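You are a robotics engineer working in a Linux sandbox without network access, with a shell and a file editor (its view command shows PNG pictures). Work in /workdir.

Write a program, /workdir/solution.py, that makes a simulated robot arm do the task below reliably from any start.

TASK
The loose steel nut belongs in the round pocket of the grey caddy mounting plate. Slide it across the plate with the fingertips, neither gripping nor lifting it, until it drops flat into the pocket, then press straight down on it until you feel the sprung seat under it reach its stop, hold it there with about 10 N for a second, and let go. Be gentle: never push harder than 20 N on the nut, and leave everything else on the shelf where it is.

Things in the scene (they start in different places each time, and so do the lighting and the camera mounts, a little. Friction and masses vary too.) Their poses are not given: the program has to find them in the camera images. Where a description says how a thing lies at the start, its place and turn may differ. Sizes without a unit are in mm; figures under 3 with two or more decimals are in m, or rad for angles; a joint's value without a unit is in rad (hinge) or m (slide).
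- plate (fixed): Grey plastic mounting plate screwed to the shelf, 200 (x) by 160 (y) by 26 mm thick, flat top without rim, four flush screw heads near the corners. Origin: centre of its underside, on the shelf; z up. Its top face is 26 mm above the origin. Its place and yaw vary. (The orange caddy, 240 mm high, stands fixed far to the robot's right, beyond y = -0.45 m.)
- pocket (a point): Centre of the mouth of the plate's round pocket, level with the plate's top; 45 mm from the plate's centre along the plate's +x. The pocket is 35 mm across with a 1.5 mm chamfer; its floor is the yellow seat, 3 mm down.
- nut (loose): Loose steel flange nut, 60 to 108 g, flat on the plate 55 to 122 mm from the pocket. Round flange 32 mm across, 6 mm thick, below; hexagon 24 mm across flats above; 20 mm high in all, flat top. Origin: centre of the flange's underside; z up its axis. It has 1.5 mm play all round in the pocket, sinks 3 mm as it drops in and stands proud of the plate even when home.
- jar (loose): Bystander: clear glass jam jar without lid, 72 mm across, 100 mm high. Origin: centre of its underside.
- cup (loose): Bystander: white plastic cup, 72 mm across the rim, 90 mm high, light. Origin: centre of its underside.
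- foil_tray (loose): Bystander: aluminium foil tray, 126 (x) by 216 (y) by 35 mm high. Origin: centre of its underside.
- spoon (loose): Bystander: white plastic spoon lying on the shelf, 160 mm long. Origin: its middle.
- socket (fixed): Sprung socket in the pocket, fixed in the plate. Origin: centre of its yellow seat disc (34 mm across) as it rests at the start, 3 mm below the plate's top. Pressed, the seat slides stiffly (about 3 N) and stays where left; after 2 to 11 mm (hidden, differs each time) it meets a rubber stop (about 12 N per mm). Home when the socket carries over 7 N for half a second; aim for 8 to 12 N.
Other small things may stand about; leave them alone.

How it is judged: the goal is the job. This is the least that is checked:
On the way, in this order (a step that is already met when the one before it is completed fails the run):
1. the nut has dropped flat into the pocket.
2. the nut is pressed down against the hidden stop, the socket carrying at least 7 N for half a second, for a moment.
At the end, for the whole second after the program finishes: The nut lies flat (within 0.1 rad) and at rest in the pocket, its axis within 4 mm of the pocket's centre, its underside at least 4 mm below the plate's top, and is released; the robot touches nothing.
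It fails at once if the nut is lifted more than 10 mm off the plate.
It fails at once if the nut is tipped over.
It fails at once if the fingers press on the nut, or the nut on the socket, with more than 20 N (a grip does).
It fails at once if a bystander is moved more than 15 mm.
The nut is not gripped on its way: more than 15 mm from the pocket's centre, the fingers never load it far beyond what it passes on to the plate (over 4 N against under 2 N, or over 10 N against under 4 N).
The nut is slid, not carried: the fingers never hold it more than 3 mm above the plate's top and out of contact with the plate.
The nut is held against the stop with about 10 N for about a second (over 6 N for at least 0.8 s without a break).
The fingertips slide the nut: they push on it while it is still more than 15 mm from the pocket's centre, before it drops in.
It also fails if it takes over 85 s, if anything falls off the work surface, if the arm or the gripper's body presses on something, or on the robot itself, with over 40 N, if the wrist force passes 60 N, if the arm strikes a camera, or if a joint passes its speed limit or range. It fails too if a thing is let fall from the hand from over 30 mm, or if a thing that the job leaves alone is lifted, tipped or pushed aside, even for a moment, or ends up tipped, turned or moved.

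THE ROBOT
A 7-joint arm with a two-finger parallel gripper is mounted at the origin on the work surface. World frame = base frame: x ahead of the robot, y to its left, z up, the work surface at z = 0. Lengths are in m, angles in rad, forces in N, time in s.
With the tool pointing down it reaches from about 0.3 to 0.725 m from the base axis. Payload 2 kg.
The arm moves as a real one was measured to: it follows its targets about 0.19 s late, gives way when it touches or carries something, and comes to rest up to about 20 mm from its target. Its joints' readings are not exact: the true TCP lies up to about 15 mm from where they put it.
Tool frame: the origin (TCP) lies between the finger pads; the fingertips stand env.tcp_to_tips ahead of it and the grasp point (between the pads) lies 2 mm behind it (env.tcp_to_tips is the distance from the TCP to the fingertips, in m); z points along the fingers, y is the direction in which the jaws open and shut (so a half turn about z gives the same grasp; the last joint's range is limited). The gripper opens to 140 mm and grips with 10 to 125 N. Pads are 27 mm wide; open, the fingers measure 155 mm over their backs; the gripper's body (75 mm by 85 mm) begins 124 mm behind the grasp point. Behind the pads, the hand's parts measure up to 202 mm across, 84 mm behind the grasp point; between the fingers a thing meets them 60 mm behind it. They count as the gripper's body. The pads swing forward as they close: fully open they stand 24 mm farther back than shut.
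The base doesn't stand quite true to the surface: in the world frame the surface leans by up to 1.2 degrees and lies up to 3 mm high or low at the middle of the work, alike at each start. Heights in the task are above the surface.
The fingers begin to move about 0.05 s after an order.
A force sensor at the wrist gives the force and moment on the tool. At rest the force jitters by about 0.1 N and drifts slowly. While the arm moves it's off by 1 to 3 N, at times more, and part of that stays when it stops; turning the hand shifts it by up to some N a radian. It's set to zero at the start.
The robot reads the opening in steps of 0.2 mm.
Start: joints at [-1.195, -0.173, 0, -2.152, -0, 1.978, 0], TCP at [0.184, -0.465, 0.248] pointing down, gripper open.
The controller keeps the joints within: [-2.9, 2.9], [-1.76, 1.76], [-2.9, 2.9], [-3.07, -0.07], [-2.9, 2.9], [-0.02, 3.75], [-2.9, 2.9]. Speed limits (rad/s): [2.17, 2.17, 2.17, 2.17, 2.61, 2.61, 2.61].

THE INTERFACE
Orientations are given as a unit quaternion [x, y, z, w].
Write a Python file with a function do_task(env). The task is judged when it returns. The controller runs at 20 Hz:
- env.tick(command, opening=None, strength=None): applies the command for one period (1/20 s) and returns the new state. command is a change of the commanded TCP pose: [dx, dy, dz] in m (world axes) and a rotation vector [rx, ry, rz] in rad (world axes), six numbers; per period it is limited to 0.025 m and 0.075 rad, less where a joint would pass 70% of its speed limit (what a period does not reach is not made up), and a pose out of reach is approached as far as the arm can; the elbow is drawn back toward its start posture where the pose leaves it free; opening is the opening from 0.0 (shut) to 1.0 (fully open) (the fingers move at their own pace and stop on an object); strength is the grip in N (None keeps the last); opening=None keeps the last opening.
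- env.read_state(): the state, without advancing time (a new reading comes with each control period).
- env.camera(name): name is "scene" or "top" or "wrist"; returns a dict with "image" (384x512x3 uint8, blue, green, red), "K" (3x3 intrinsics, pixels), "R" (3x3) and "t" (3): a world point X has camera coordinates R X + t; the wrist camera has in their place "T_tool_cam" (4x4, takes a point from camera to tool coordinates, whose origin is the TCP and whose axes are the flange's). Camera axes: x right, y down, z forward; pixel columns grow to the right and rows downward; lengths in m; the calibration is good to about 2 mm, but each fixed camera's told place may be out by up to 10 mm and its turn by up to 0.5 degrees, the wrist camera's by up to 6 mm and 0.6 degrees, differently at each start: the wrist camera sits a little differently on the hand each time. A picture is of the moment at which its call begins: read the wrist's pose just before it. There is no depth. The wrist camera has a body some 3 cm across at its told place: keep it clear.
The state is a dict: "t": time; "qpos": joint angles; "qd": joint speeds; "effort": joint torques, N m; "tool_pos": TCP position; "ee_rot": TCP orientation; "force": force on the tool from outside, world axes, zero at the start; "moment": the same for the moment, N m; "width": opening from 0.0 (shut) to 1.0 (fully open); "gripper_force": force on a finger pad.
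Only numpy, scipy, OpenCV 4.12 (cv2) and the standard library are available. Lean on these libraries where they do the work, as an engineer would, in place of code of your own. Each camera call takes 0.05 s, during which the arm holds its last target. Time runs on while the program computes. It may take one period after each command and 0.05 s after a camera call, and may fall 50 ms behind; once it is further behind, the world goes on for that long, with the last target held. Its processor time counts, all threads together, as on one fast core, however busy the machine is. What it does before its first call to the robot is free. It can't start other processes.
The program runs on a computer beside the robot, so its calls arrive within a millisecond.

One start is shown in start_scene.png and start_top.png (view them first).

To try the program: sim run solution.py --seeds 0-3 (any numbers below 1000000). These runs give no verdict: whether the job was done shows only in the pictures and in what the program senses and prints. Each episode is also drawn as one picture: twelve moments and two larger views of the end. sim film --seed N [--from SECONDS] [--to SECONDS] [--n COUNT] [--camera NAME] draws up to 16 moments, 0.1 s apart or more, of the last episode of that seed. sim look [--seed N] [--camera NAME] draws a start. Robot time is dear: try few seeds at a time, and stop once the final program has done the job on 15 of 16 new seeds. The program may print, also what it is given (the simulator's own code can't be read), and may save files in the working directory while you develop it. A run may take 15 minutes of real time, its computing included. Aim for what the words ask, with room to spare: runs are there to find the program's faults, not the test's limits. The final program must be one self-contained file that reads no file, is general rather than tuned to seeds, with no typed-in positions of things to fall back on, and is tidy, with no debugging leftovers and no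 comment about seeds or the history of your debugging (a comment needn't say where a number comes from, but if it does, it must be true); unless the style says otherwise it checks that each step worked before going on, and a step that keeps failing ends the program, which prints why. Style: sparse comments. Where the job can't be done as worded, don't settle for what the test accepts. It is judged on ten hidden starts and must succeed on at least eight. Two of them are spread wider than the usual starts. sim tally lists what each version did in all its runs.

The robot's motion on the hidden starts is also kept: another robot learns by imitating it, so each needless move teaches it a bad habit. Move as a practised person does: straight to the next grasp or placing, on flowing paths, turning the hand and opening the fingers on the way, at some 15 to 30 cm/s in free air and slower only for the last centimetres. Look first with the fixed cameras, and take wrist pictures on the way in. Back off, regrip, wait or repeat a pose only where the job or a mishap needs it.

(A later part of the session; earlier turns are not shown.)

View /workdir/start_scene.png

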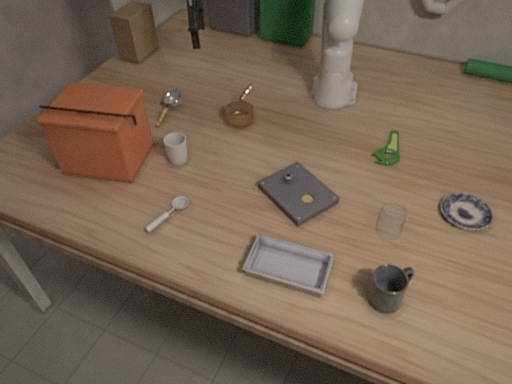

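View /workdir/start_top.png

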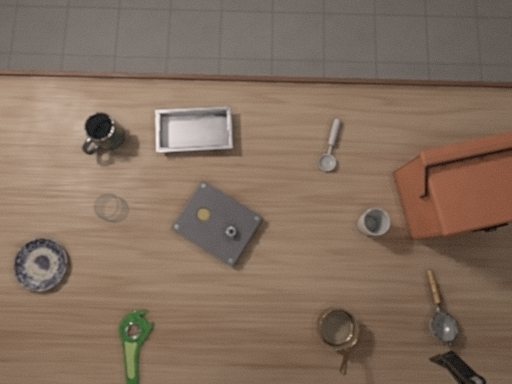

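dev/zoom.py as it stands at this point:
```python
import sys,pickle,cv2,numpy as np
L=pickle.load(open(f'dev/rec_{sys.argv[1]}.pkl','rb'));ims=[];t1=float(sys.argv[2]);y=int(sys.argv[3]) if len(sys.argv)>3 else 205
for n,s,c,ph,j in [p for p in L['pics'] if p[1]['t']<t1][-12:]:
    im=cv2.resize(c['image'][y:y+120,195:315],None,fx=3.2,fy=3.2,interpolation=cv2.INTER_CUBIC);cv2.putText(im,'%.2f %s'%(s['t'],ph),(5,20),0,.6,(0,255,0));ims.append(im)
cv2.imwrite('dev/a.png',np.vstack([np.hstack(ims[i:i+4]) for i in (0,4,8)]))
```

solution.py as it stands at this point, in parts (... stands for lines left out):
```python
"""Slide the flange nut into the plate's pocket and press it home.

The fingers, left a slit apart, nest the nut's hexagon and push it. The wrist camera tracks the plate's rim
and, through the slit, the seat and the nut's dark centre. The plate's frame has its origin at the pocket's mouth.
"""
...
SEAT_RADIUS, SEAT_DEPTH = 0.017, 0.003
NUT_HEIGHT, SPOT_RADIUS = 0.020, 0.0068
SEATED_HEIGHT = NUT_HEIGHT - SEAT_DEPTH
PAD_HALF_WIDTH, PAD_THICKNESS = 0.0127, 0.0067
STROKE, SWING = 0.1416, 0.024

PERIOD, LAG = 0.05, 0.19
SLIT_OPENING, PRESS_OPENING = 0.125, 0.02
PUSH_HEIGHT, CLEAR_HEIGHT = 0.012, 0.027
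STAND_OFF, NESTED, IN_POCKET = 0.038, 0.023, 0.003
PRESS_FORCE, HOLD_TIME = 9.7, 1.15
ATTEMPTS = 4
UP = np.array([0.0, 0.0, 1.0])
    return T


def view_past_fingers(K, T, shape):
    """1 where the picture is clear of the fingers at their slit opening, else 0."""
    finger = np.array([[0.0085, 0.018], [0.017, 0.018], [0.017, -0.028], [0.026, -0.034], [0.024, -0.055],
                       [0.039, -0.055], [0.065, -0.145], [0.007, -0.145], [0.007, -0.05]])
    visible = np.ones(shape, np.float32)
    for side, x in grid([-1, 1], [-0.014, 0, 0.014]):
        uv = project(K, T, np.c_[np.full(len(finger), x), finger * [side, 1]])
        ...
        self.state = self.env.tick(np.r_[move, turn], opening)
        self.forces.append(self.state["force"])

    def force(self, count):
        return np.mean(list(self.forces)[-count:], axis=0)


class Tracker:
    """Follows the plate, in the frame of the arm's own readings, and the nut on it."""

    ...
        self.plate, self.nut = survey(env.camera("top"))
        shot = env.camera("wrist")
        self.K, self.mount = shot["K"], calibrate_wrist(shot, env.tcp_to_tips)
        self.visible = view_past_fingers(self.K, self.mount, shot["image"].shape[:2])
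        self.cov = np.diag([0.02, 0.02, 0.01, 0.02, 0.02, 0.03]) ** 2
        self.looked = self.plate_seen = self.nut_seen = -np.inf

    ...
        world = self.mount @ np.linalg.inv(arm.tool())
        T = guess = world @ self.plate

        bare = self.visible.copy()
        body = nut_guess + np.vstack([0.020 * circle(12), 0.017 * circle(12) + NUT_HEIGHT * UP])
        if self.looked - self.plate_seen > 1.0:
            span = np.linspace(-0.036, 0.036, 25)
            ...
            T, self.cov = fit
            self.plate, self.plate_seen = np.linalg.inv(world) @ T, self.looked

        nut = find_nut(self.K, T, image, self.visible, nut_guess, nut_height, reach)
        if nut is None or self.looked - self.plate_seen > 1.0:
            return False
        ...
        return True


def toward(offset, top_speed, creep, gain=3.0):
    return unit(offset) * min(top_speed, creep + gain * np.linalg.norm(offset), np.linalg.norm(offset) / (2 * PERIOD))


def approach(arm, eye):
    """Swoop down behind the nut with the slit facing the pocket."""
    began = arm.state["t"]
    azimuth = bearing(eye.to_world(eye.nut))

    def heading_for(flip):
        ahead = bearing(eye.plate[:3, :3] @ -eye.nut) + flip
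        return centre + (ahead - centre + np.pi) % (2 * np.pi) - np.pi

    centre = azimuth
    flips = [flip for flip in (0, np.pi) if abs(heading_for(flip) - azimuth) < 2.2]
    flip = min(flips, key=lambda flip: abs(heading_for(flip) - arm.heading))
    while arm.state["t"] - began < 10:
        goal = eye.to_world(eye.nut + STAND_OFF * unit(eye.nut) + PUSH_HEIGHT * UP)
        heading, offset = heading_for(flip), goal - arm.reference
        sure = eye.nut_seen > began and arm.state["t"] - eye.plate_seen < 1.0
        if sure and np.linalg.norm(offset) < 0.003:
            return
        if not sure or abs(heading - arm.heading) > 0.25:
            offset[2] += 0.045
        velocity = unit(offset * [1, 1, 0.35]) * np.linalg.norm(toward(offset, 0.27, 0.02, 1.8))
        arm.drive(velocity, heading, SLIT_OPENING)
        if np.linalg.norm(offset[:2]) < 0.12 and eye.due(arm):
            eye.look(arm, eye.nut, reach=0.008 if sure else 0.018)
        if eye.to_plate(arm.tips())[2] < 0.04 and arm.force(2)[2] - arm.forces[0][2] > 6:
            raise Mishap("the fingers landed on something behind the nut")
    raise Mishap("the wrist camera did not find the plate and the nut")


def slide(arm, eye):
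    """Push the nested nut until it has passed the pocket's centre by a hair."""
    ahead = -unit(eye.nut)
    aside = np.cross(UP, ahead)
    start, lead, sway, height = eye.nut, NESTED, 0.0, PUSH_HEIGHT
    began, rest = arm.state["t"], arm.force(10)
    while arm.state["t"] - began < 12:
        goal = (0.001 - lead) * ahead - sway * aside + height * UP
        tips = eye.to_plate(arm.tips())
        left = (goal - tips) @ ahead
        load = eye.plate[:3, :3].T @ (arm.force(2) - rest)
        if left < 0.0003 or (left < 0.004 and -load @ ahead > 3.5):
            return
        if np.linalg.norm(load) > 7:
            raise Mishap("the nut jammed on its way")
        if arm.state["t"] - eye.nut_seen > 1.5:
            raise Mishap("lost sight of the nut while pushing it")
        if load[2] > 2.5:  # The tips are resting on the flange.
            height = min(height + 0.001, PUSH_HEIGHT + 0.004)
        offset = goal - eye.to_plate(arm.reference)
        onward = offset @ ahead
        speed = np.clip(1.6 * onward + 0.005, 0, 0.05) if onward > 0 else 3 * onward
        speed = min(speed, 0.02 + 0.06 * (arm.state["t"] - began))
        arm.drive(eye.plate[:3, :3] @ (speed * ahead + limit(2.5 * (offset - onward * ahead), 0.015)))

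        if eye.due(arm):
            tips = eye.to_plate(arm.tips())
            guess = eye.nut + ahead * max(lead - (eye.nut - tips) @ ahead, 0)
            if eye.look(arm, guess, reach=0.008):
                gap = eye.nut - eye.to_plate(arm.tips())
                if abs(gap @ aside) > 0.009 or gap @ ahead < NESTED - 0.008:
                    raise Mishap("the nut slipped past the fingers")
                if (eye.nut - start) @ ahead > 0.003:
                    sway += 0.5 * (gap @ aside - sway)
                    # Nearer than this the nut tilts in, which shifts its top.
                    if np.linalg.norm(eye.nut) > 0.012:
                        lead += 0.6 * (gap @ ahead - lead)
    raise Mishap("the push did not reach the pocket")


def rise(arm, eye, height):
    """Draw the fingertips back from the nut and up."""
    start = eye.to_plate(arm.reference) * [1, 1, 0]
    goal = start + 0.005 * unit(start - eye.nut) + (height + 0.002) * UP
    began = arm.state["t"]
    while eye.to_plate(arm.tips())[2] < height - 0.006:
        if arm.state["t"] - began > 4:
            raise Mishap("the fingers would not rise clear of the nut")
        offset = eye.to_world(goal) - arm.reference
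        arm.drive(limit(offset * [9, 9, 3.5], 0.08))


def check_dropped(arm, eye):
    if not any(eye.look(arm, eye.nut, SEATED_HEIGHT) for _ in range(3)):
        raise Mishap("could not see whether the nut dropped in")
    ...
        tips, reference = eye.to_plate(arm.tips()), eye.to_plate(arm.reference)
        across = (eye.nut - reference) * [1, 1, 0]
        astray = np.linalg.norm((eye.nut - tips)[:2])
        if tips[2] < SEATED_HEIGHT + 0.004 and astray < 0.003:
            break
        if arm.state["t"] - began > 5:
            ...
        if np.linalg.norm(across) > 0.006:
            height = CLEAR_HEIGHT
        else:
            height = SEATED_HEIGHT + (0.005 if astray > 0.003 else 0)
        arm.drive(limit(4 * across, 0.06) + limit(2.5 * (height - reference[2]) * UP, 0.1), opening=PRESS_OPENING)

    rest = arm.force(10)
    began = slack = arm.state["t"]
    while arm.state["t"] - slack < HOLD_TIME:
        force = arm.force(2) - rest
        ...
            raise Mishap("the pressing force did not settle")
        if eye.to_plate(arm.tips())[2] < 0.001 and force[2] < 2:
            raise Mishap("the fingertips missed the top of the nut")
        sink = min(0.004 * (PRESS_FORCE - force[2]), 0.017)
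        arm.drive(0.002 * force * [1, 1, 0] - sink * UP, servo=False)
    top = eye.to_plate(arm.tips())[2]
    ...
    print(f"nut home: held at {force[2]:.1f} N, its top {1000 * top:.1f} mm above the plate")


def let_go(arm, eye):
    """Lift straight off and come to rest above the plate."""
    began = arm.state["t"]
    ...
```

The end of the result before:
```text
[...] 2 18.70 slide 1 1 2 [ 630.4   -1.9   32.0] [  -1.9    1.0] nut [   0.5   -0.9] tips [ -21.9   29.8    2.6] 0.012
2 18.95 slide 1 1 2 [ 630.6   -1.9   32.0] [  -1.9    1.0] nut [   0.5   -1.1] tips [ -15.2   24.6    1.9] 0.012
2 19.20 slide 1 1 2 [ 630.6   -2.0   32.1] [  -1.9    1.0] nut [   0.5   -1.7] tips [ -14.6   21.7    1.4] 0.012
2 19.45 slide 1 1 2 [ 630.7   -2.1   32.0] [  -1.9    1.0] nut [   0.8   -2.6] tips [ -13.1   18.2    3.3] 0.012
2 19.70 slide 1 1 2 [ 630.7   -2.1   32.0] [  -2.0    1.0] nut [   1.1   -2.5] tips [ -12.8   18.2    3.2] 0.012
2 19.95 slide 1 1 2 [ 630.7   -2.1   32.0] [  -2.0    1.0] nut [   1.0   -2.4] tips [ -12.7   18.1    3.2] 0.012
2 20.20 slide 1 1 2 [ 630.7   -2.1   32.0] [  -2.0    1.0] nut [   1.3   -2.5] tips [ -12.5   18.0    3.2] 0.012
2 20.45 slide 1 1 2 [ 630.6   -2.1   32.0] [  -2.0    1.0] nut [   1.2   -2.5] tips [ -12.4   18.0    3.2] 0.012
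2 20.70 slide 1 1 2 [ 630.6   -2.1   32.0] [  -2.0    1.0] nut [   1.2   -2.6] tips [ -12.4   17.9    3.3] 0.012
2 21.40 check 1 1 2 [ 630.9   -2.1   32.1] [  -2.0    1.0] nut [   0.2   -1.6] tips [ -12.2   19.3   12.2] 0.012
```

```bash
cd /workdir; cat > dev/p3.py <<'E'
exec(open('dev/ed.py').read())
rep("STROKE, SWING = 0.1416, 0.024","STROKE, SWING = 0.141, 0.024")
rep("PAD_THICKNESS = 0.0127, 0.0067","PAD_THICKNESS = 0.0127, 0.0066")
rep("SLIT_OPENING, PRESS_OPENING = 0.125, 0.02","SLIT_OPENING, RELEASE_OPENING, PRESS_OPENING = 0.125, 0.17, 0.02")
rep("= 0.012, 0.027\nSTAND_OFF, NESTED, IN_POCKET = 0.038, 0.023, 0.003","= 0.0035, 0.027\nSTAND_OFF, FLANGE_LEAD, HEXAGON_LEAD, IN_POCKET = 0.039, 0.027, 0.0235, 0.003")
rep("PRESS_FORCE, HOLD_TIME = 9.7, 1.15","PRESS_FORCE, HOLD_TIME = 9.6, 1.15")
rep("nest the nut's hexagon and push it","nest the nut's flange and push it low, where it cannot tip")
between("def view_past_fingers","    visible = np.ones(shape",'''def view_past_fingers(K, T, shape, opening):
    """1 where the picture is clear of the nearly shut fingers, else 0."""
    finger = np.array([[0.0, 0.018], [0.0085, 0.018], [0.0085, -0.028], [0.0175, -0.034], [0.0155, -0.055],
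                       [0.0305, -0.055], [0.065, -0.145], [0.007, -0.145], [-0.0015, -0.05]])
    finger[finger[:, 1] > -0.1, 0] += opening * STROKE / 2
''')
rep("""        self.visible = view_past_fingers(self.K, self.mount, shot["image"].shape[:2])\n""","")
rep("        bare = self.visible.copy()\n","""        visible = view_past_fingers(self.K, self.mount, image.shape[:2], arm.state["width"])\n        bare = visible.copy()\n""")
rep("image, self.visible, nut_guess","image, visible, nut_guess")
rep("maxlen=10","maxlen=16")
between("    def force(self, count)","class Tracker",'''    def force(self, count):
        return np.median(list(self.forces)[-count:], axis=0)


''')
between("def approach","def check_dropped",'''def approach(arm, eye):
    """Swoop down behind the nut with the slit facing the pocket; returns the direction to push in."""
    began, ahead = arm.state["t"], -unit(eye.nut)
    azimuth = bearing(eye.to_world(eye.nut))

    def heading_for(side):
        return azimuth + (bearing(eye.plate[:3, :3] @ ahead * side) - azimuth + np.pi) % (2 * np.pi) - np.pi

    sides = [side for side in (1, -1) if abs(heading_for(side) - azimuth) < 2.2]
    side = min(sides, key=lambda side: abs(heading_for(side) - arm.heading))
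    while arm.state["t"] - began < 9:
        if np.linalg.norm(eye.nut) > 0.02:
            ahead = -unit(eye.nut)
        goal = eye.to_world(eye.nut - STAND_OFF * ahead + PUSH_HEIGHT * UP)
        heading, offset = heading_for(side), goal - arm.reference
        sure = eye.nut_seen > began and arm.state["t"] - eye.plate_seen < 1.0
        if sure and np.linalg.norm(offset) < 0.002:
            return ahead
        if not sure or abs(heading - arm.heading) > 0.25:
            offset[2] += 0.045
        arm.drive(unit(offset * [1, 1, 0.35]) * pace(offset), heading, SLIT_OPENING)
        if np.linalg.norm(offset[:2]) < 0.12 and eye.due(arm):
            eye.look(arm, eye.nut, reach=0.008 if sure else 0.018)
        if eye.to_plate(arm.tips())[2] < 0.03 and arm.force(2)[2] - arm.force(16)[2] > 5:
            raise Mishap("the fingers landed on something behind the nut")
    raise Mishap("the wrist camera did not find the plate and the nut")


def slide(arm, eye, ahead):
    """Push the nested nut into the pocket, steering by the pictures."""
    aside = np.cross(UP, ahead)
    start, lead, sway, height = eye.nut, FLANGE_LEAD, 0.0, PUSH_HEIGHT
    began = moving = arm.state["t"]
    rest, top_speed = arm.force(10), 0.005
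    while arm.state["t"] - began < 10:
        # The sinking flange may pass under the tips, so they go on as far as the hexagon.
        goal = -min(lead, HEXAGON_LEAD) * ahead - sway * aside + height * UP
        tips, offset = eye.to_plate(arm.tips()), goal - eye.to_plate(arm.reference)
        left, onward = (goal - tips) @ ahead, offset @ ahead
        load = eye.plate[:3, :3].T @ (arm.force(3) - rest)
        if onward > 0.0005:
            moving = arm.state["t"]
        if left < 0.0004 or (left < 0.004 and (-load @ ahead > 2.5 or arm.state["t"] - moving > 0.5)):
            return
        if np.linalg.norm(load) > 7:
            raise Mishap("the nut jammed on its way")
        if arm.state["t"] - eye.nut_seen > 1.5:
            raise Mishap("lost sight of the nut while pushing it")
        if load[2] > 2.0:  # The tips are rubbing on the plate or on top of the flange.
            height = min(height + 0.0003, PUSH_HEIGHT + 0.005)
        if tips[2] < height + 0.003:
            top_speed = min(top_speed + 0.004, 0.05)
        speed = min(top_speed, 1.8 * onward + 0.007, onward / (2 * PERIOD))
        arm.drive(eye.plate[:3, :3] @ (speed * ahead + limit(3.5 * (offset - onward * ahead), 0.015)))

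        if eye.due(arm):
            guess = eye.nut + ahead * max(lead - (eye.nut - eye.to_plate(arm.tips())) @ ahead, 0)
            if eye.look(arm, guess, reach=0.008):
                gap = eye.nut - eye.to_plate(arm.tips())
                if abs(gap @ aside) > 0.009 or gap @ ahead < 0.015:
                    raise Mishap("the nut slipped past the fingers")
                # Close to the pocket the nut tilts in, which shifts its top.
                if (eye.nut - start) @ ahead > 0.003 and np.linalg.norm(eye.nut) > 0.012:
                    sway += 0.5 * (gap @ aside - sway)
                    lead += 0.6 * (gap @ ahead - lead)
    raise Mishap("the push did not reach the pocket")


def rise(arm, eye, ahead):
    """Ease the fingers off the nut and draw them up past its top."""
    began = arm.state["t"]
    arm.anchor()
    goal = eye.to_plate(arm.reference) * [1, 1, 0] - 0.004 * ahead + (CLEAR_HEIGHT + 0.002) * UP
    while eye.to_plate(arm.tips())[2] < NUT_HEIGHT:
        if arm.state["t"] - began > 4:
            raise Mishap("the fingers would not rise clear of the nut")
        arm.drive(limit((eye.to_world(goal) - arm.reference) * [7, 7, 3.5], 0.08), opening=RELEASE_OPENING)


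''')
between("def toward","def approach",'''def pace(offset):
    distance = np.linalg.norm(offset)
    return min(0.27, 0.015 + 1.9 * distance, distance / (2 * PERIOD))


''')
rep("astray < 0.003:","astray < 0.0035:");rep("astray > 0.003 else","astray > 0.0035 else")
rep("    rest = arm.force(10)\n    began = slack","    rest = arm.force(16)\n    began = slack")
rep("        sink = min(0.004 * (PRESS_FORCE - force[2]), 0.017)","""        coming = force[2] + 2.5 * (arm.force(2)[2] - arm.force(8)[2])
        sink = min(0.004 * (PRESS_FORCE - coming), 0.018)""")
between("def let_go",None,'''def let_go(arm, eye, opening=None):
    """Lift straight off and come to rest above the plate."""
    began = arm.state["t"]
    arm.anchor()
    while (left := 0.07 - eye.to_plate(arm.reference)[2]) > 0.003 and arm.state["t"] - began < 3:
        arm.drive(min(0.15, 4 * left) * UP, opening=opening)
    for _ in range(4):
        arm.drive(np.zeros(3), opening=opening)


def do_task(env):
    try:
        eye = Tracker(env)
    except Mishap as mishap:
        print(f"stopped: {mishap}")
        return
    arm = Arm(env)
    for attempt in range(1, ATTEMPTS + 1):
        try:
            if np.linalg.norm(eye.nut) > IN_POCKET:
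                ahead = approach(arm, eye)
                slide(arm, eye, ahead)
                rise(arm, eye, ahead)
                check_dropped(arm, eye)
            press(arm, eye)
            let_go(arm, eye)
            return
        except Mishap as mishap:
            print(f"attempt {attempt}: {mishap}")
            let_go(arm, eye, RELEASE_OPENING)
            eye.look(arm, eye.nut, reach=0.018)
    print("stopped: the nut is not home")
''')
open('solution.py','w').write(s)
E
python3 dev/p3.py; cat solution.py dev/wrap.py > dev/run.py; sim run dev/run.py --seeds 9-10; python3 dev/show.py 3 2 2.4 | cut -c1-130 | awk '$2!="let_g"';  python3 dev/show.py 4 3 3.4 | cut -c1-130| awk '$2!="let_g"'; python3 dev/zoom.py 3 99 140; cp dev/a.png dev/b.png; python3 dev/zoom.py 4 99
```

View /workdir/dev/b.png

View /workdir/dev/a.png

```text
seed 9: ran (13.3 s)
  peaks (forces smoothed over 0.04 s; joint_speed as a share of its limit): {'wrist_N': 10.46, 'joint_speed': 0.6}
  printed:
    nut home: held at 9.8 N, its top 13.1 mm above the plate
    [('approach', 0.1), ('slide', 2.9), ('rise', 5.8), ('check_dropped', 6.5), ('press', 6.5), ('let_go', 11.0)]
    rec 4
seed 10: ran (15.6 s)
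  peaks (forces smoothed over 0.04 s; joint_speed as a share of its limit): {'wrist_N': 9.92, 'joint_speed': 0.4}
  printed:
    nut home: held at 9.8 N, its top 13.0 mm above the plate
    [('approach', 0.1), ('slide', 4.0), ('rise', 7.8), ('check_dropped', 8.4), ('press', 8.4), ('let_go', 13.3)]
    rec 3
seed 9 drawn, picture: /workdir/pics/film_19_9.png
seed 10 drawn, picture: /workdir/pics/film_19_10.png
2 run
t ph tips(ahead,aside,up) err nut force plate tilt
 2.50 appro [-129.2 -123.2  131.2] [   2.3    1.5   -1.6] [-115.3   -0.2] [   0.4    2.0    1.3] [ 631.4   -8.7   34.3] [  -1.2   
 2.60 appro [-134.8 -103.8  124.5] [   1.7    4.6   -1.9] [-115.3   -0.2] [   0.9   -1.2    0.5] [ 631.4   -8.7   34.3] [  -1.2   
 2.75 appro [-137.5  -68.9  110.8] [  -3.1    8.3   -3.9] [-115.5   -0.4] [   0.4    0.8   -2.0] [ 631.3   -6.4   33.5] [  -1.0   
 2.85 appro [-143.6  -45.2   98.2] [  -1.2    4.0   -4.4] [-115.5   -0.4] [  -0.8    0.8    0.6] [ 631.3   -6.4   33.5] [  -1.0   
 3.00 appro [-148.4  -20.4   75.3] [   1.3   -0.7   -0.6] [-116.1   -0.2] [  -0.5    2.0   -1.0] [ 630.4   -4.6   32.7] [  -1.0   
 3.10 appro [-150.6  -11.5   61.5] [   2.1   -1.0    2.5] [-116.1   -0.2] [   0.2   -0.6   -0.3] [ 630.4   -4.6   32.7] [  -1.0   
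 3.25 appro [-149.7   -2.5   45.9] [  -0.7   -1.0    3.0] [-115.3   -1.0] [  -0.2   -0.2   -0.4] [ 629.0   -3.9   31.7] [  -1.2   
 3.35 appro [-151.5    1.0   37.5] [  -1.2   -2.3    2.2] [-115.3   -1.0] [   0.2   -0.2   -1.0] [ 629.0   -3.9   31.7] [  -1.2   
 3.50 appro [-153.1    3.4   26.8] [   0.2   -4.2    1.3] [-115.5    0.2] [  -0.1   -0.2   -0.5] [ 628.6   -3.6   32.0] [  -1.3   
 3.60 appro [-152.8    3.7   21.8] [   0.0   -4.5    0.7] [-115.5    0.2] [   0.1   -0.1   -0.1] [ 628.6   -3.6   32.0] [  -1.3   
 3.75 appro [-151.8    3.2   15.1] [  -1.8   -3.6   -0.1] [-115.3    0.6] [   1.4   -0.4    0.8] [ 628.3   -3.4   31.9] [  -1.3   
 3.85 appro [-152.9    2.9   11.5] [  -1.5   -2.6    0.1] [-115.3    0.6] [   0.9   -0.8    0.1] [ 628.3   -3.4   31.9] [  -1.3   
 4.00 appro [-154.2    2.7    7.6] [  -0.1   -2.1    0.1] [-115.5    0.0] [   0.1    0.2   -0.4] [ 628.4   -3.3   31.8] [  -1.4   
 4.10 slide [-154.1    2.1    5.7] [  -0.0   -1.9   -0.1] [-115.5    0.0] [  -0.3    0.5   -0.5] [ 628.4   -3.3   31.8] [  -1.4   
 4.25 slide [-152.8    0.4    3.6] [  -1.1   -1.2    0.3] [-115.5    0.0] [  -0.1   -0.3    0.1] [ 628.5   -3.3   31.6] [  -1.4   
 4.35 slide [-152.4   -0.1    2.8] [  -1.3   -0.5    1.0] [-115.5    0.0] [  -0.1   -0.2   -0.2] [ 628.5   -3.3   31.6] [  -1.4   
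 4.50 slide [-150.9   -0.6    2.2] [  -0.6    0.0    1.5] [-115.5   -0.6] [   0.1   -0.9    0.0] [ 628.6   -3.3   31.6] [  -1.4   
 4.60 slide [-149.3   -1.3    1.8] [   0.0    0.7    1.8] [-115.5   -0.6] [   0.8   -0.4   -0.3] [ 628.6   -3.3   31.6] [  -1.4   
 4.75 slide [-144.3   -2.8    1.9] [   0.3    2.2    2.1] [-115.5   -1.0] [   0.1   -0.5   -0.3] [ 628.7   -3.3   31.5] [  -1.4   
 4.85 slide [-140.3   -2.5    3.0] [   0.0    2.6    1.3] [-115.5   -1.0] [   0.3   -0.1    0.3] [ 628.7   -3.3   31.5] [  -1.4   
 5.00 slide [-132.6   -1.5    4.8] [  -0.5    1.5   -1.0] [-110.6   -1.6] [   0.1   -0.7    0.4] [ 628.8   -3.1   32.0] [  -1.4   
 5.10 slide [-127.8   -1.5    5.0] [  -0.7    1.2   -1.8] [-110.6   -1.6] [  -0.2   -0.8   -0.3] [ 628.8   -3.1   32.0] [  -1.4   
 5.25 slide [-119.8   -1.8    4.1] [  -0.8    1.4   -1.1] [ -99.4   -3.0] [  -0.2   -0.5    0.2] [ 629.1   -2.9   32.0] [  -1.4   
 5.35 slide [-114.7   -1.0    3.6] [  -1.3    1.0   -0.4] [ -99.4   -3.0] [   0.1   -0.4   -0.1] [ 629.1   -2.9   32.0] [  -1.4   
 5.50 slide [-107.4    0.7    3.6] [  -1.2   -0.6    0.0] [ -85.9   -1.4] [   0.2    0.1   -0.1] [ 629.4   -2.9   31.7] [  -1.5   
 5.60 slide [-102.8    1.4    3.4] [  -1.1   -1.3    0.1] [ -85.9   -1.4] [  -0.6   -0.1    0.6] [ 629.4   -2.9   31.7] [  -1.5   
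 5.75 slide [ -95.3    1.0    3.4] [  -0.8   -1.2    0.3] [ -73.9    0.6] [   0.1   -0.4   -0.2] [ 629.6   -2.8   31.5] [  -1.5   
 5.85 slide [ -90.7    0.7    3.4] [  -0.8   -0.8    0.3] [ -73.9    0.6] [   0.5   -0.2   -0.4] [ 629.6   -2.8   31.5] [  -1.5   
 6.00 slide [ -83.6    0.5    3.6] [  -0.3   -0.4    0.1] [ -61.8   -0.2] [  -0.6   -0.3    0.4] [ 629.9   -2.7   31.4] [  -1.5   
 6.10 slide [ -79.0    0.6    3.5] [  -0.0   -0.4    0.1] [ -61.8   -0.2] [  -0.5   -1.3    0.3] [ 629.9   -2.7   31.4] [  -1.5   
 6.25 slide [ -71.5    0.4    3.7] [   0.2   -0.3    0.1] [ -50.0   -0.2] [   0.5   -0.2   -0.2] [ 630.1   -2.7   31.2] [  -1.5   
 6.35 slide [ -66.6    0.3    3.7] [   0.0   -0.1    0.1] [ -50.0   -0.2] [  -0.0   -0.1   -0.5] [ 630.1   -2.7   31.2] [  -1.5   
 6.50 slide [ -59.1    0.1    3.6] [   0.1    0.1    0.1] [ -37.4   -0.6] [   0.1   -0.6    0.3] [ 630.3   -2.6   31.2] [  -1.5   
 6.60 slide [ -54.5    0.3    3.6] [   0.2   -0.0    0.0] [ -37.4   -0.6] [  -0.3   -0.5    0.7] [ 630.3   -2.6   31.2] [  -1.5   
 6.75 slide [ -46.9    0.3    3.8] [   0.4   -0.1   -0.0] [ -25.5   -0.4] [  -0.4   -0.2    0.1] [ 630.5   -2.5   31.1] [  -1.5   
 6.85 slide [ -42.2    0.3    3.6] [   0.1    0.0    0.0] [ -25.5   -0.4] [  -0.2   -0.5    0.7] [ 630.5   -2.5   31.1] [  -1.5   
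 7.00 slide [ -36.4    0.3    3.5] [  -0.0   -0.1    0.1] [ -13.5   -0.4] [  -0.0   -0.2   -0.0] [ 630.7   -2.4   31.0] [  -1.5   
 7.10 slide [ -33.6    0.6    3.4] [  -0.1   -0.2    0.2] [ -13.5   -0.4] [  -0.1   -0.7   -0.2] [ 630.7   -2.4   31.0] [  -1.5   
 7.25 slide [ -30.1    0.7    3.3] [   0.1   -0.5    0.3] [  -4.1    0.2] [   0.7   -0.6   -0.1] [ 630.8   -2.4   30.9] [  -1.5   
 7.35 slide [ -28.1    0.7    3.2] [  -0.1   -0.5    0.4] [  -4.1    0.2] [  -0.0   -0.5    0.5] [ 630.8   -2.4   30.9] [  -1.5   
 7.50 slide [ -25.9    0.7    3.2] [  -0.2   -0.3    0.4] [  -2.0    0.2] [   0.1   -0.4    0.5] [ 630.9   -2.4   30.9] [  -1.5   
 7.60 slide [ -25.0    0.8    3.3] [  -0.1   -0.4    0.4] [  -2.0    0.2] [  -0.0   -0.7    0.0] [ 630.9   -2.4   30.9] [  -1.5   
 7.75 slide [ -23.9    0.9    3.4] [   0.1   -0.4    0.2] [  -2.1    0.2] [   0.7   -0.4    0.1] [ 630.9   -2.4   30.9] [  -1.6   
 7.85 rise  [ -23.5    0.9    3.4] [   0.0    0.0    0.0] [  -2.1    0.2] [   0.2   -0.4   -0.1] [ 630.9   -2.4   30.9] [  -1.6   
 7.95 rise  [ -23.5    0.8    3.4] [  -0.3    0.0    0.2] [  -2.1    0.2] [   0.1   -0.6   -0.2] [ 630.9   -2.4   30.9] [  -1.6   
 8.05 rise  [ -24.2    1.5    4.4] [  -0.4   -0.1    1.4] [  -2.1    0.2] [   0.3   -0.9   -0.2] [ 630.9   -2.4   30.9] [  -1.6   
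 8.15 rise  [ -24.9    3.0    7.1] [  -0.8   -1.4    3.9] [  -2.1    0.2] [  -0.7    0.6   -0.3] [ 630.9   -2.4   30.9] [  -1.6   
 8.25 rise  [ -25.5    3.9   12.1] [  -1.5   -2.9    5.7] [  -2.1    0.2] [  -0.5   -0.6    0.3] [ 630.9   -2.4   30.9] [  -1.6   
 8.35 rise  [ -25.8    3.6   18.4] [  -1.7   -3.1    4.3] [  -2.1    0.2] [   0.1   -0.8    0.5] [ 630.9   -2.4   30.9] [  -1.6   
 8.50 press [ -25.5    3.5   25.6] [  -2.1   -2.6   -0.3] [  -0.7    0.0] [   0.7   -0.5    0.2] [ 631.0   -2.5   31.0] [  -1.6   
 8.60 press [ -25.4    3.5   26.6] [  -1.8   -2.0   -1.3] [  -0.7    0.0] [   0.3   -0.1    0.2] [ 631.0   -2.5   31.0] [  -1.6   
 8.70 press [ -24.7    3.3   27.0] [   0.2    0.4   -0.8] [  -0.7    0.0] [  -0.6   -1.0   -0.2] [ 631.0   -2.5   31.0] [  -1.6   
 8.80 press [ -21.4    4.2   29.1] [   2.8    3.7   -1.8] [  -0.7    0.0] [  -0.2   -1.7   -1.0] [ 631.0   -2.5   31.0] [  -1.6   
 8.90 press [ -14.9    7.0   31.1] [   3.0    4.3   -4.2] [  -0.7    0.0] [  -0.9   -1.1    0.2] [ 631.0   -2.5   31.0] [  -1.6   
 9.00 press [  -8.1    9.0   30.2] [   1.6    2.6   -4.9] [  -0.7    0.0] [  -0.3    0.1    0.4] [ 631.0   -2.5   31.0] [  -1.6   
 9.10 press [  -3.3    8.2   26.9] [   0.7    1.5   -2.4] [  -0.7    0.0] [   0.6   -0.5   -0.4] [ 631.0   -2.5   31.0] [  -1.6   
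 9.20 press [  -0.3    6.4   24.6] [   0.8    1.5    1.0] [  -0.7    0.0] [   0.2   -0.4   -1.1] [ 631.0   -2.5   31.0] [  -1.6   
 9.30 press [   1.9    5.0   25.0] [   0.6    0.9    2.0] [  -0.7    0.0] [   0.4   -0.8   -0.4] [ 631.0   -2.5   31.0] [  -1.6   
 9.40 press [   3.4    4.6   25.7] [  -0.2   -0.7    0.7] [  -0.7    0.0] [   0.5   -0.5    0.2] [ 631.0   -2.5   31.0] [  -1.6   
 9.50 press [   4.0    4.0   25.6] [  -0.9   -2.1   -0.1] [  -0.7    0.0] [   0.5   -0.5   -0.2] [ 631.0   -2.5   31.0] [  -1.6   
 9.60 press [   4.1    3.3   25.2] [  -1.7   -3.1   -0.8] [  -0.7    0.0] [   0.1   -0.2   -0.1] [ 631.0   -2.5   31.0] [  -1.6   
 9.70 press [   3.1    2.0   24.0] [  -2.0   -3.1   -0.6] [  -0.7    0.0] [   0.1   -0.5    0.2] [ 631.0   -2.5   31.0] [  -1.6   
 9.80 press [   1.7    0.6   22.5] [  -1.4   -2.2    0.5] [  -0.7    0.0] [   0.3   -1.1    0.0] [ 631.0   -2.5   31.0] [  -1.6   
 9.90 press [   1.0    0.0   21.8] [  -1.0   -1.4    1.2] [  -0.7    0.0] [  -0.1   -0.4    0.0] [ 631.0   -2.5   31.0] [  -1.6   
10.00 press [   0.6   -0.1   21.5] [  -1.1   -1.1    1.0] [  -0.7    0.0] [  -0.2   -0.6    0.1] [ 631.0   -2.5   31.0] [  -1.6   
10.10 press [  -0.2   -0.6   20.8] [  -1.0   -0.6    0.3] [  -0.7    0.0] [  -0.1   -0.8    0.0] [ 631.0   -2.5   31.0] [  -1.6   
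10.20 press [  -1.4   -1.2   20.0] [  -0.3    0.3    0.1] [  -0.7    0.0] [   0.1   -0.3   -0.2] [ 631.0   -2.5   31.0] [  -1.6   
10.30 press [  -2.5   -1.6   19.2] [   0.8    0.9   -0.1] [  -0.7    0.0] [   0.1   -0.3    0.5] [ 631.0   -2.5   31.0] [  -1.6   
10.40 press [  -3.4   -2.3   18.4] [   1.7    1.5   -0.6] [  -0.7    0.0] [   0.2    0.2    0.2] [ 631.0   -2.5   31.0] [  -1.6   
10.50 press [  -4.1   -3.1   17.5] [   2.5    2.3   -1.5] [  -0.7    0.0] [   0.4   -0.5   -0.5] [ 631.0   -2.5   31.0] [  -1.6   
10.60 press [  -4.6   -3.8   16.8] [   3.2    3.2   -2.4] [  -0.7    0.0] [   0.1   -0.5    1.6] [ 631.0   -2.5   31.0] [  -1.6   
10.70 press [  -4.6   -3.7   16.7] [   3.3    3.3   -3.9] [  -0.7    0.0] [  -0.1   -0.6    1.9] [ 631.0   -2.5   31.0] [  -1.6   
10.80 press [  -4.6   -3.8   16.4] [   3.3    3.4   -5.5] [  -0.7    0.0] [   0.3   -0.5    2.6] [ 631.0   -2.5   31.0] [  -1.6   
10.90 press [  -4.7   -3.8   15.9] [   3.4    3.4   -6.7] [  -0.7    0.0] [  -0.0   -0.7    2.4] [ 631.0   -2.5   31.0] [  -1.6   
11.00 press [  -4.7   -3.8   15.0] [   3.3    3.4   -7.6] [  -0.7    0.0] [  -0.5   -0.1    2.3] [ 631.0   -2.5   31.0] [  -1.6   
11.10 press [  -4.7   -3.8   13.6] [   3.3    3.3   -8.1] [  -0.7    0.0] [  -0.2   -0.4    2.7] [ 631.0   -2.5   31.0] [  -1.6   
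11.20 press [  -4.3   -3.6   13.2] [   3.0    3.1   -8.8] [  -0.7    0.0] [  -0.3   -0.6    5.2] [ 631.0   -2.5   31.0] [  -1.6   
11.30 press [  -4.4   -3.6   13.2] [   2.9    3.0  -10.6] [  -0.7    0.0] [  -0.2   -0.9    5.3] [ 631.0   -2.5   31.0] [  -1.6   
11.40 press [  -4.4   -3.6   13.2] [   2.8    3.0  -11.8] [  -0.7    0.0] [  -0.3   -0.9    5.3] [ 631.0   -2.5   31.0] [  -1.6   
11.50 press [  -4.3   -3.6   13.2] [   2.7    3.0  -12.0] [  -0.7    0.0] [  -0.2   -1.0    5.5] [ 631.0   -2.5   31.0] [  -1.6   
11.60 press [  -4.2   -3.5   13.2] [   2.6    2.9  -12.2] [  -0.7    0.0] [  -0.3   -0.9    6.4] [ 631.0   -2.5   31.0] [  -1.6   
11.70 press [  -4.1   -3.4   13.1] [   2.3    2.7  -13.4] [  -0.7    0.0] [  -0.5   -1.1    7.5] [ 631.0   -2.5   31.0] [  -1.6   
11.80 press [  -4.1   -3.4   13.1] [   2.1    2.6  -14.8] [  -0.7    0.0] [  -0.5   -1.2    7.6] [ 631.0   -2.5   31.0] [  -1.6   
11.90 press [  -4.1   -3.4   13.1] [   2.0    2.5  -15.5] [  -0.7    0.0] [  -0.6   -1.3    7.6] [ 631.0   -2.5   31.0] [  -1.6   
12.00 press [  -4.1   -3.4   13.1] [   1.9    2.3  -15.4] [  -0.7    0.0] [  -0.4   -1.3    7.9] [ 631.0   -2.5   31.0] [  -1.6   
12.10 press [  -4.1   -3.4   13.1] [   1.8    2.1  -15.3] [  -0.7    0.0] [  -0.4   -1.3    8.2] [ 631.0   -2.5   31.0] [  -1.6   
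12.20 press [  -4.1   -3.4   13.0] [   1.6    2.0  -15.6] [  -0.7    0.0] [  -0.6   -1.4    8.8] [ 631.0   -2.5   31.0] [  -1.6   
12.30 press [  -4.1   -3.4   13.0] [   1.4    1.8  -16.1] [  -0.7    0.0] [  -0.5   -1.5    8.9] [ 631.0   -2.5   31.0] [  -1.6   
12.40 press [  -4.1   -3.4   13.0] [   1.3    1.6  -16.3] [  -0.7    0.0] [  -0.5   -1.5    9.1] [ 631.0   -2.5   31.0] [  -1.6   
12.50 press [  -4.1   -3.4   13.0] [   1.1    1.4  -16.2] [  -0.7    0.0] [  -0.6   -1.4    9.3] [ 631.0   -2.5   31.0] [  -1.6   
12.60 press [  -4.1   -3.4   13.0] [   0.9    1.2  -15.9] [  -0.7    0.0] [  -0.6   -1.3    9.4] [ 631.0   -2.5   31.0] [  -1.6   
12.70 press [  -4.1   -3.4   13.0] [   0.8    1.0  -15.8] [  -0.7    0.0] [  -0.6   -1.5    9.4] [ 631.0   -2.5   31.0] [  -1.6   
12.80 press [  -4.1   -3.4   13.0] [   0.6    0.8  -15.7] [  -0.7    0.0] [  -0.7   -1.5    9.6] [ 631.0   -2.5   31.0] [  -1.6   
12.90 press [  -4.1   -3.4   13.0] [   0.4    0.6  -15.7] [  -0.7    0.0] [  -0.6   -1.5    9.8] [ 631.0   -2.5   31.0] [  -1.6   
13.00 press [  -4.1   -3.4   13.0] [   0.3    0.4  -15.7] [  -0.7    0.0] [  -0.6   -1.6    9.8] [ 631.0   -2.5   31.0] [  -1.6   
13.10 press [  -4.1   -3.4   13.0] [   0.1    0.2  -15.5] [  -0.7    0.0] [  -0.6   -1.6    9.8] [ 631.0   -2.5   31.0] [  -1.6   
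13.20 press [  -4.1   -3.4   13.0] [  -0.1   -0.1  -15.2] [  -0.7    0.0] [  -0.6   -1.5    9.9] [ 631.0   -2.5   31.0] [  -1.6   
13.30 press [  -4.1   -3.4   13.0] [  -0.3   -0.3  -15.0] [  -0.7    0.0] [  -0.5   -1.4    9.8] [ 631.0   -2.5   31.0] [  -1.6   
t ph tips(ahead,aside,up) err nut force plate tilt
 3.40 slide [-108.8    0.6    3.7] [  -0.5   -0.4    0.4] [ -73.2   -0.2] [  -1.7   -0.4   -0.4] [ 509.7  -78.8   28.7] [  -1.8   
 3.60 slide [-106.4    1.1    3.7] [   1.0   -1.1    0.1] [ -73.4   -0.2] [  -1.8   -0.0    0.2] [ 509.7  -78.7   28.6] [  -1.8   
 3.80 slide [ -99.2    2.3    3.2] [   2.1   -2.2    0.5] [ -73.2    0.0] [  -1.9   -0.1   -0.8] [ 509.8  -78.6   28.9] [  -1.9   
 4.00 slide [ -88.5    0.2    3.5] [   0.6   -1.0   -0.1] [ -67.2    1.4] [  -0.6    0.1   -0.4] [ 509.9  -78.1   29.2] [  -2.0   
 4.15 slide [ -81.2   -0.3    3.0] [   0.5   -0.0    0.2] [ -67.2    1.4] [  -1.7    0.2   -0.1] [ 509.9  -78.1   29.2] [  -2.0   
 4.35 slide [ -70.5   -1.2    3.2] [  -0.2    0.5    0.4] [ -54.7   -1.1] [  -1.4    0.2   -0.0] [ 509.7  -77.6   29.0] [  -2.1   
 4.55 slide [ -60.2   -1.5    3.0] [  -0.9    0.8    0.5] [ -41.2   -1.9] [  -1.6   -0.1    0.6] [ 509.5  -77.2   29.0] [  -2.1   
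 4.75 slide [ -50.2   -2.0    3.3] [  -0.7    1.3    0.5] [ -28.8   -2.3] [  -1.7   -0.5   -0.3] [ 509.4  -76.9   28.8] [  -2.1   
 4.90 slide [ -42.8   -1.4    3.1] [  -1.0    1.2    0.6] [ -28.8   -2.3] [  -1.0    0.2    0.3] [ 509.4  -76.9   28.8] [  -2.1   
 5.10 slide [ -35.6   -0.9    3.2] [  -0.9    0.6    0.4] [ -16.2   -2.1] [  -1.4   -0.1    0.2] [ 509.2  -76.4   28.9] [  -2.2   
 5.30 slide [ -30.4   -0.9    3.4] [  -0.5    0.7    0.2] [  -6.8   -1.3] [  -1.5   -0.4   -0.6] [ 509.1  -76.2   28.8] [  -2.2   
 5.50 slide [ -26.9   -0.2    3.2] [  -0.5    0.2    0.5] [   0.2   -0.7] [  -2.0    0.3   -0.4] [ 509.0  -76.2   28.6] [  -2.1   
 5.65 slide [ -25.4   -0.2    3.3] [  -0.1    0.2    0.4] [   0.2   -0.7] [  -1.9    0.1   -0.1] [ 509.0  -76.2   28.6] [  -2.1   
 5.85 slide [ -23.8   -0.3    3.4] [  -0.1    0.5    0.1] [   0.2   -0.4] [  -1.7    0.3   -0.5] [ 509.0  -76.0   28.6] [  -2.1   
 6.00 rise  [ -23.9   -0.2    3.4] [  -0.2   -0.0    0.3] [   0.2   -0.4] [  -1.7    0.3   -0.4] [ 509.0  -76.0   28.6] [  -2.1   
 6.15 rise  [ -25.1   -1.0    5.1] [  -0.2    0.3    2.9] [   0.2   -0.4] [  -1.7    0.0   -1.0] [ 509.0  -76.0   28.6] [  -2.1   
 6.30 rise  [ -26.7   -3.1   11.8] [  -0.6    2.3    6.1] [   0.2   -0.4] [  -1.8   -0.2   -0.4] [ 509.0  -76.0   28.6] [  -2.1   
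 6.45 rise  [ -27.7   -3.7   21.1] [   0.0    3.6    3.0] [   0.2   -0.4] [  -1.8    0.1   -0.2] [ 509.0  -76.0   28.6] [  -2.1   
 6.65 press [ -26.3   -3.1   26.0] [  -0.4    2.7   -1.0] [  -0.2   -0.8] [  -1.2    0.4   -0.1] [ 509.1  -76.1   29.3] [  -2.1   
 6.80 press [ -23.3   -3.5   27.4] [   2.3   -0.8   -1.0] [  -0.2   -0.8] [  -2.3    0.2   -0.7] [ 509.1  -76.1   29.3] [  -2.1   
 6.95 press [ -14.2   -6.4   30.5] [   3.6   -1.9   -4.0] [  -0.2   -0.8] [  -1.8   -0.3    0.5] [ 509.1  -76.1   29.3] [  -2.1   
 7.10 press [  -5.0   -6.1   28.6] [   0.4   -1.1   -3.8] [  -0.2   -0.8] [  -1.2   -0.6   -0.7] [ 509.1  -76.1   29.3] [  -2.1   
 7.25 press [  -2.1   -4.1   25.2] [   0.7   -1.9    0.2] [  -0.2   -0.8] [  -1.8    0.4   -1.3] [ 509.1  -76.1   29.3] [  -2.1   
 7.40 press [  -0.0   -4.6   25.2] [   0.8    0.1    0.3] [  -0.2   -0.8] [  -1.8   -0.4    0.0] [ 509.1  -76.1   29.3] [  -2.1   
 7.55 press [   1.2   -3.3   24.7] [   0.0    1.2   -0.7] [  -0.2   -0.8] [  -1.6    0.5   -0.1] [ 509.1  -76.1   29.3] [  -2.1   
 7.70 press [   1.2   -2.4   23.5] [  -0.5    1.1   -0.5] [  -0.2   -0.8] [  -1.4    0.1   -0.1] [ 509.1  -76.1   29.3] [  -2.1   
 7.85 press [   0.2   -2.0   22.0] [   0.0    1.3   -0.6] [  -0.2   -0.8] [  -1.4   -0.2   -0.8] [ 509.1  -76.1   29.3] [  -2.1   
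 8.00 press [  -0.1   -1.1   20.4] [   0.3    0.8   -0.7] [  -0.2   -0.8] [  -1.6    0.1   -0.4] [ 509.1  -76.1   29.3] [  -2.1   
 8.15 press [  -0.4   -0.2   19.0] [   0.3   -0.1   -0.5] [  -0.2   -0.8] [  -1.5    0.2   -0.2] [ 509.1  -76.1   29.3] [  -2.1   
 8.30 press [  -1.2    0.7   17.1] [   0.8   -0.9   -0.8] [  -0.2   -0.8] [  -1.6   -0.1   -0.4] [ 509.1  -76.1   29.3] [  -2.1   
 8.45 press [  -1.6    1.1   15.6] [   1.4   -1.6   -1.5] [  -0.2   -0.8] [  -1.3   -0.1    1.3] [ 509.1  -76.1   29.3] [  -2.1   
 8.60 press [  -1.6    1.1   15.3] [   1.4   -1.5   -3.9] [  -0.2   -0.8] [  -1.5    0.3    1.9] [ 509.1  -76.1   29.3] [  -2.1   
 8.75 press [  -1.6    1.1   13.7] [   1.3   -1.5   -5.4] [  -0.2   -0.8] [  -1.7    0.1    2.2] [ 509.1  -76.1   29.3] [  -2.1   
 8.90 press [  -1.1    0.6   13.2] [   0.8   -0.9   -6.9] [  -0.2   -0.8] [  -1.7    0.3    5.0] [ 509.1  -76.1   29.3] [  -2.1   
 9.05 press [  -1.1    0.6   13.2] [   0.7   -0.7   -9.0] [  -0.2   -0.8] [  -1.8    0.2    5.0] [ 509.1  -76.1   29.3] [  -2.1   
 9.20 press [  -1.0    0.6   13.2] [   0.6   -0.5   -9.3] [  -0.2   -0.8] [  -1.9    0.5    5.8] [ 509.1  -76.1   29.3] [  -2.1   
 9.35 press [  -1.0    0.6   13.2] [   0.5   -0.3  -10.4] [  -0.2   -0.8] [  -2.0    0.9    6.4] [ 509.1  -76.1   29.3] [  -2.1   
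 9.50 press [  -1.0    0.6   13.1] [   0.3   -0.0  -12.1] [  -0.2   -0.8] [  -2.4    0.8    7.1] [ 509.1  -76.1   29.3] [  -2.1   
 9.65 press [  -1.0    0.6   13.1] [   0.1    0.3  -13.1] [  -0.2   -0.8] [  -2.3    0.8    7.5] [ 509.1  -76.1   29.3] [  -2.1   
 9.80 press [  -1.0    0.6   13.1] [  -0.2    0.6  -13.7] [  -0.2   -0.8] [  -2.4    0.9    8.3] [ 509.1  -76.1   29.3] [  -2.1   
 9.95 press [  -1.0    0.6   13.1] [  -0.4    0.9  -14.0] [  -0.2   -0.8] [  -2.5    0.9    8.7] [ 509.1  -76.1   29.3] [  -2.1   
10.10 press [  -1.0    0.6   13.1] [  -0.7    1.2  -13.9] [  -0.2   -0.8] [  -2.6    1.0    9.2] [ 509.1  -76.1   29.3] [  -2.1   
10.25 press [  -1.0    0.6   13.1] [  -1.0    1.5  -13.5] [  -0.2   -0.8] [  -2.6    1.0    9.3] [ 509.1  -76.1   29.3] [  -2.1   
10.40 press [  -1.0    0.6   13.1] [  -1.3    1.9  -13.2] [  -0.2   -0.8] [  -2.6    1.0    9.5] [ 509.1  -76.1   29.3] [  -2.1   
10.55 press [  -1.0    0.6   13.0] [  -1.7    2.2  -12.7] [  -0.2   -0.8] [  -2.7    1.0   10.0] [ 509.1  -76.1   29.3] [  -2.1   
10.70 press [  -1.0    0.6   13.0] [  -2.1    2.5  -12.2] [  -0.2   -0.8] [  -2.5    0.9    9.9] [ 509.1  -76.1   29.3] [  -2.1   
10.85 press [  -1.0    0.6   13.0] [  -2.4    2.9  -11.5] [  -0.2   -0.8] [  -2.5    0.9    9.7] [ 509.1  -76.1   29.3] [  -2.1   
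11.00 press [  -1.0    0.6   13.1] [  -2.8    3.2  -10.9] [  -0.2   -0.8] [  -2.4    0.8    9.7] [ 509.1  -76.1   29.3] [  -2.1
```

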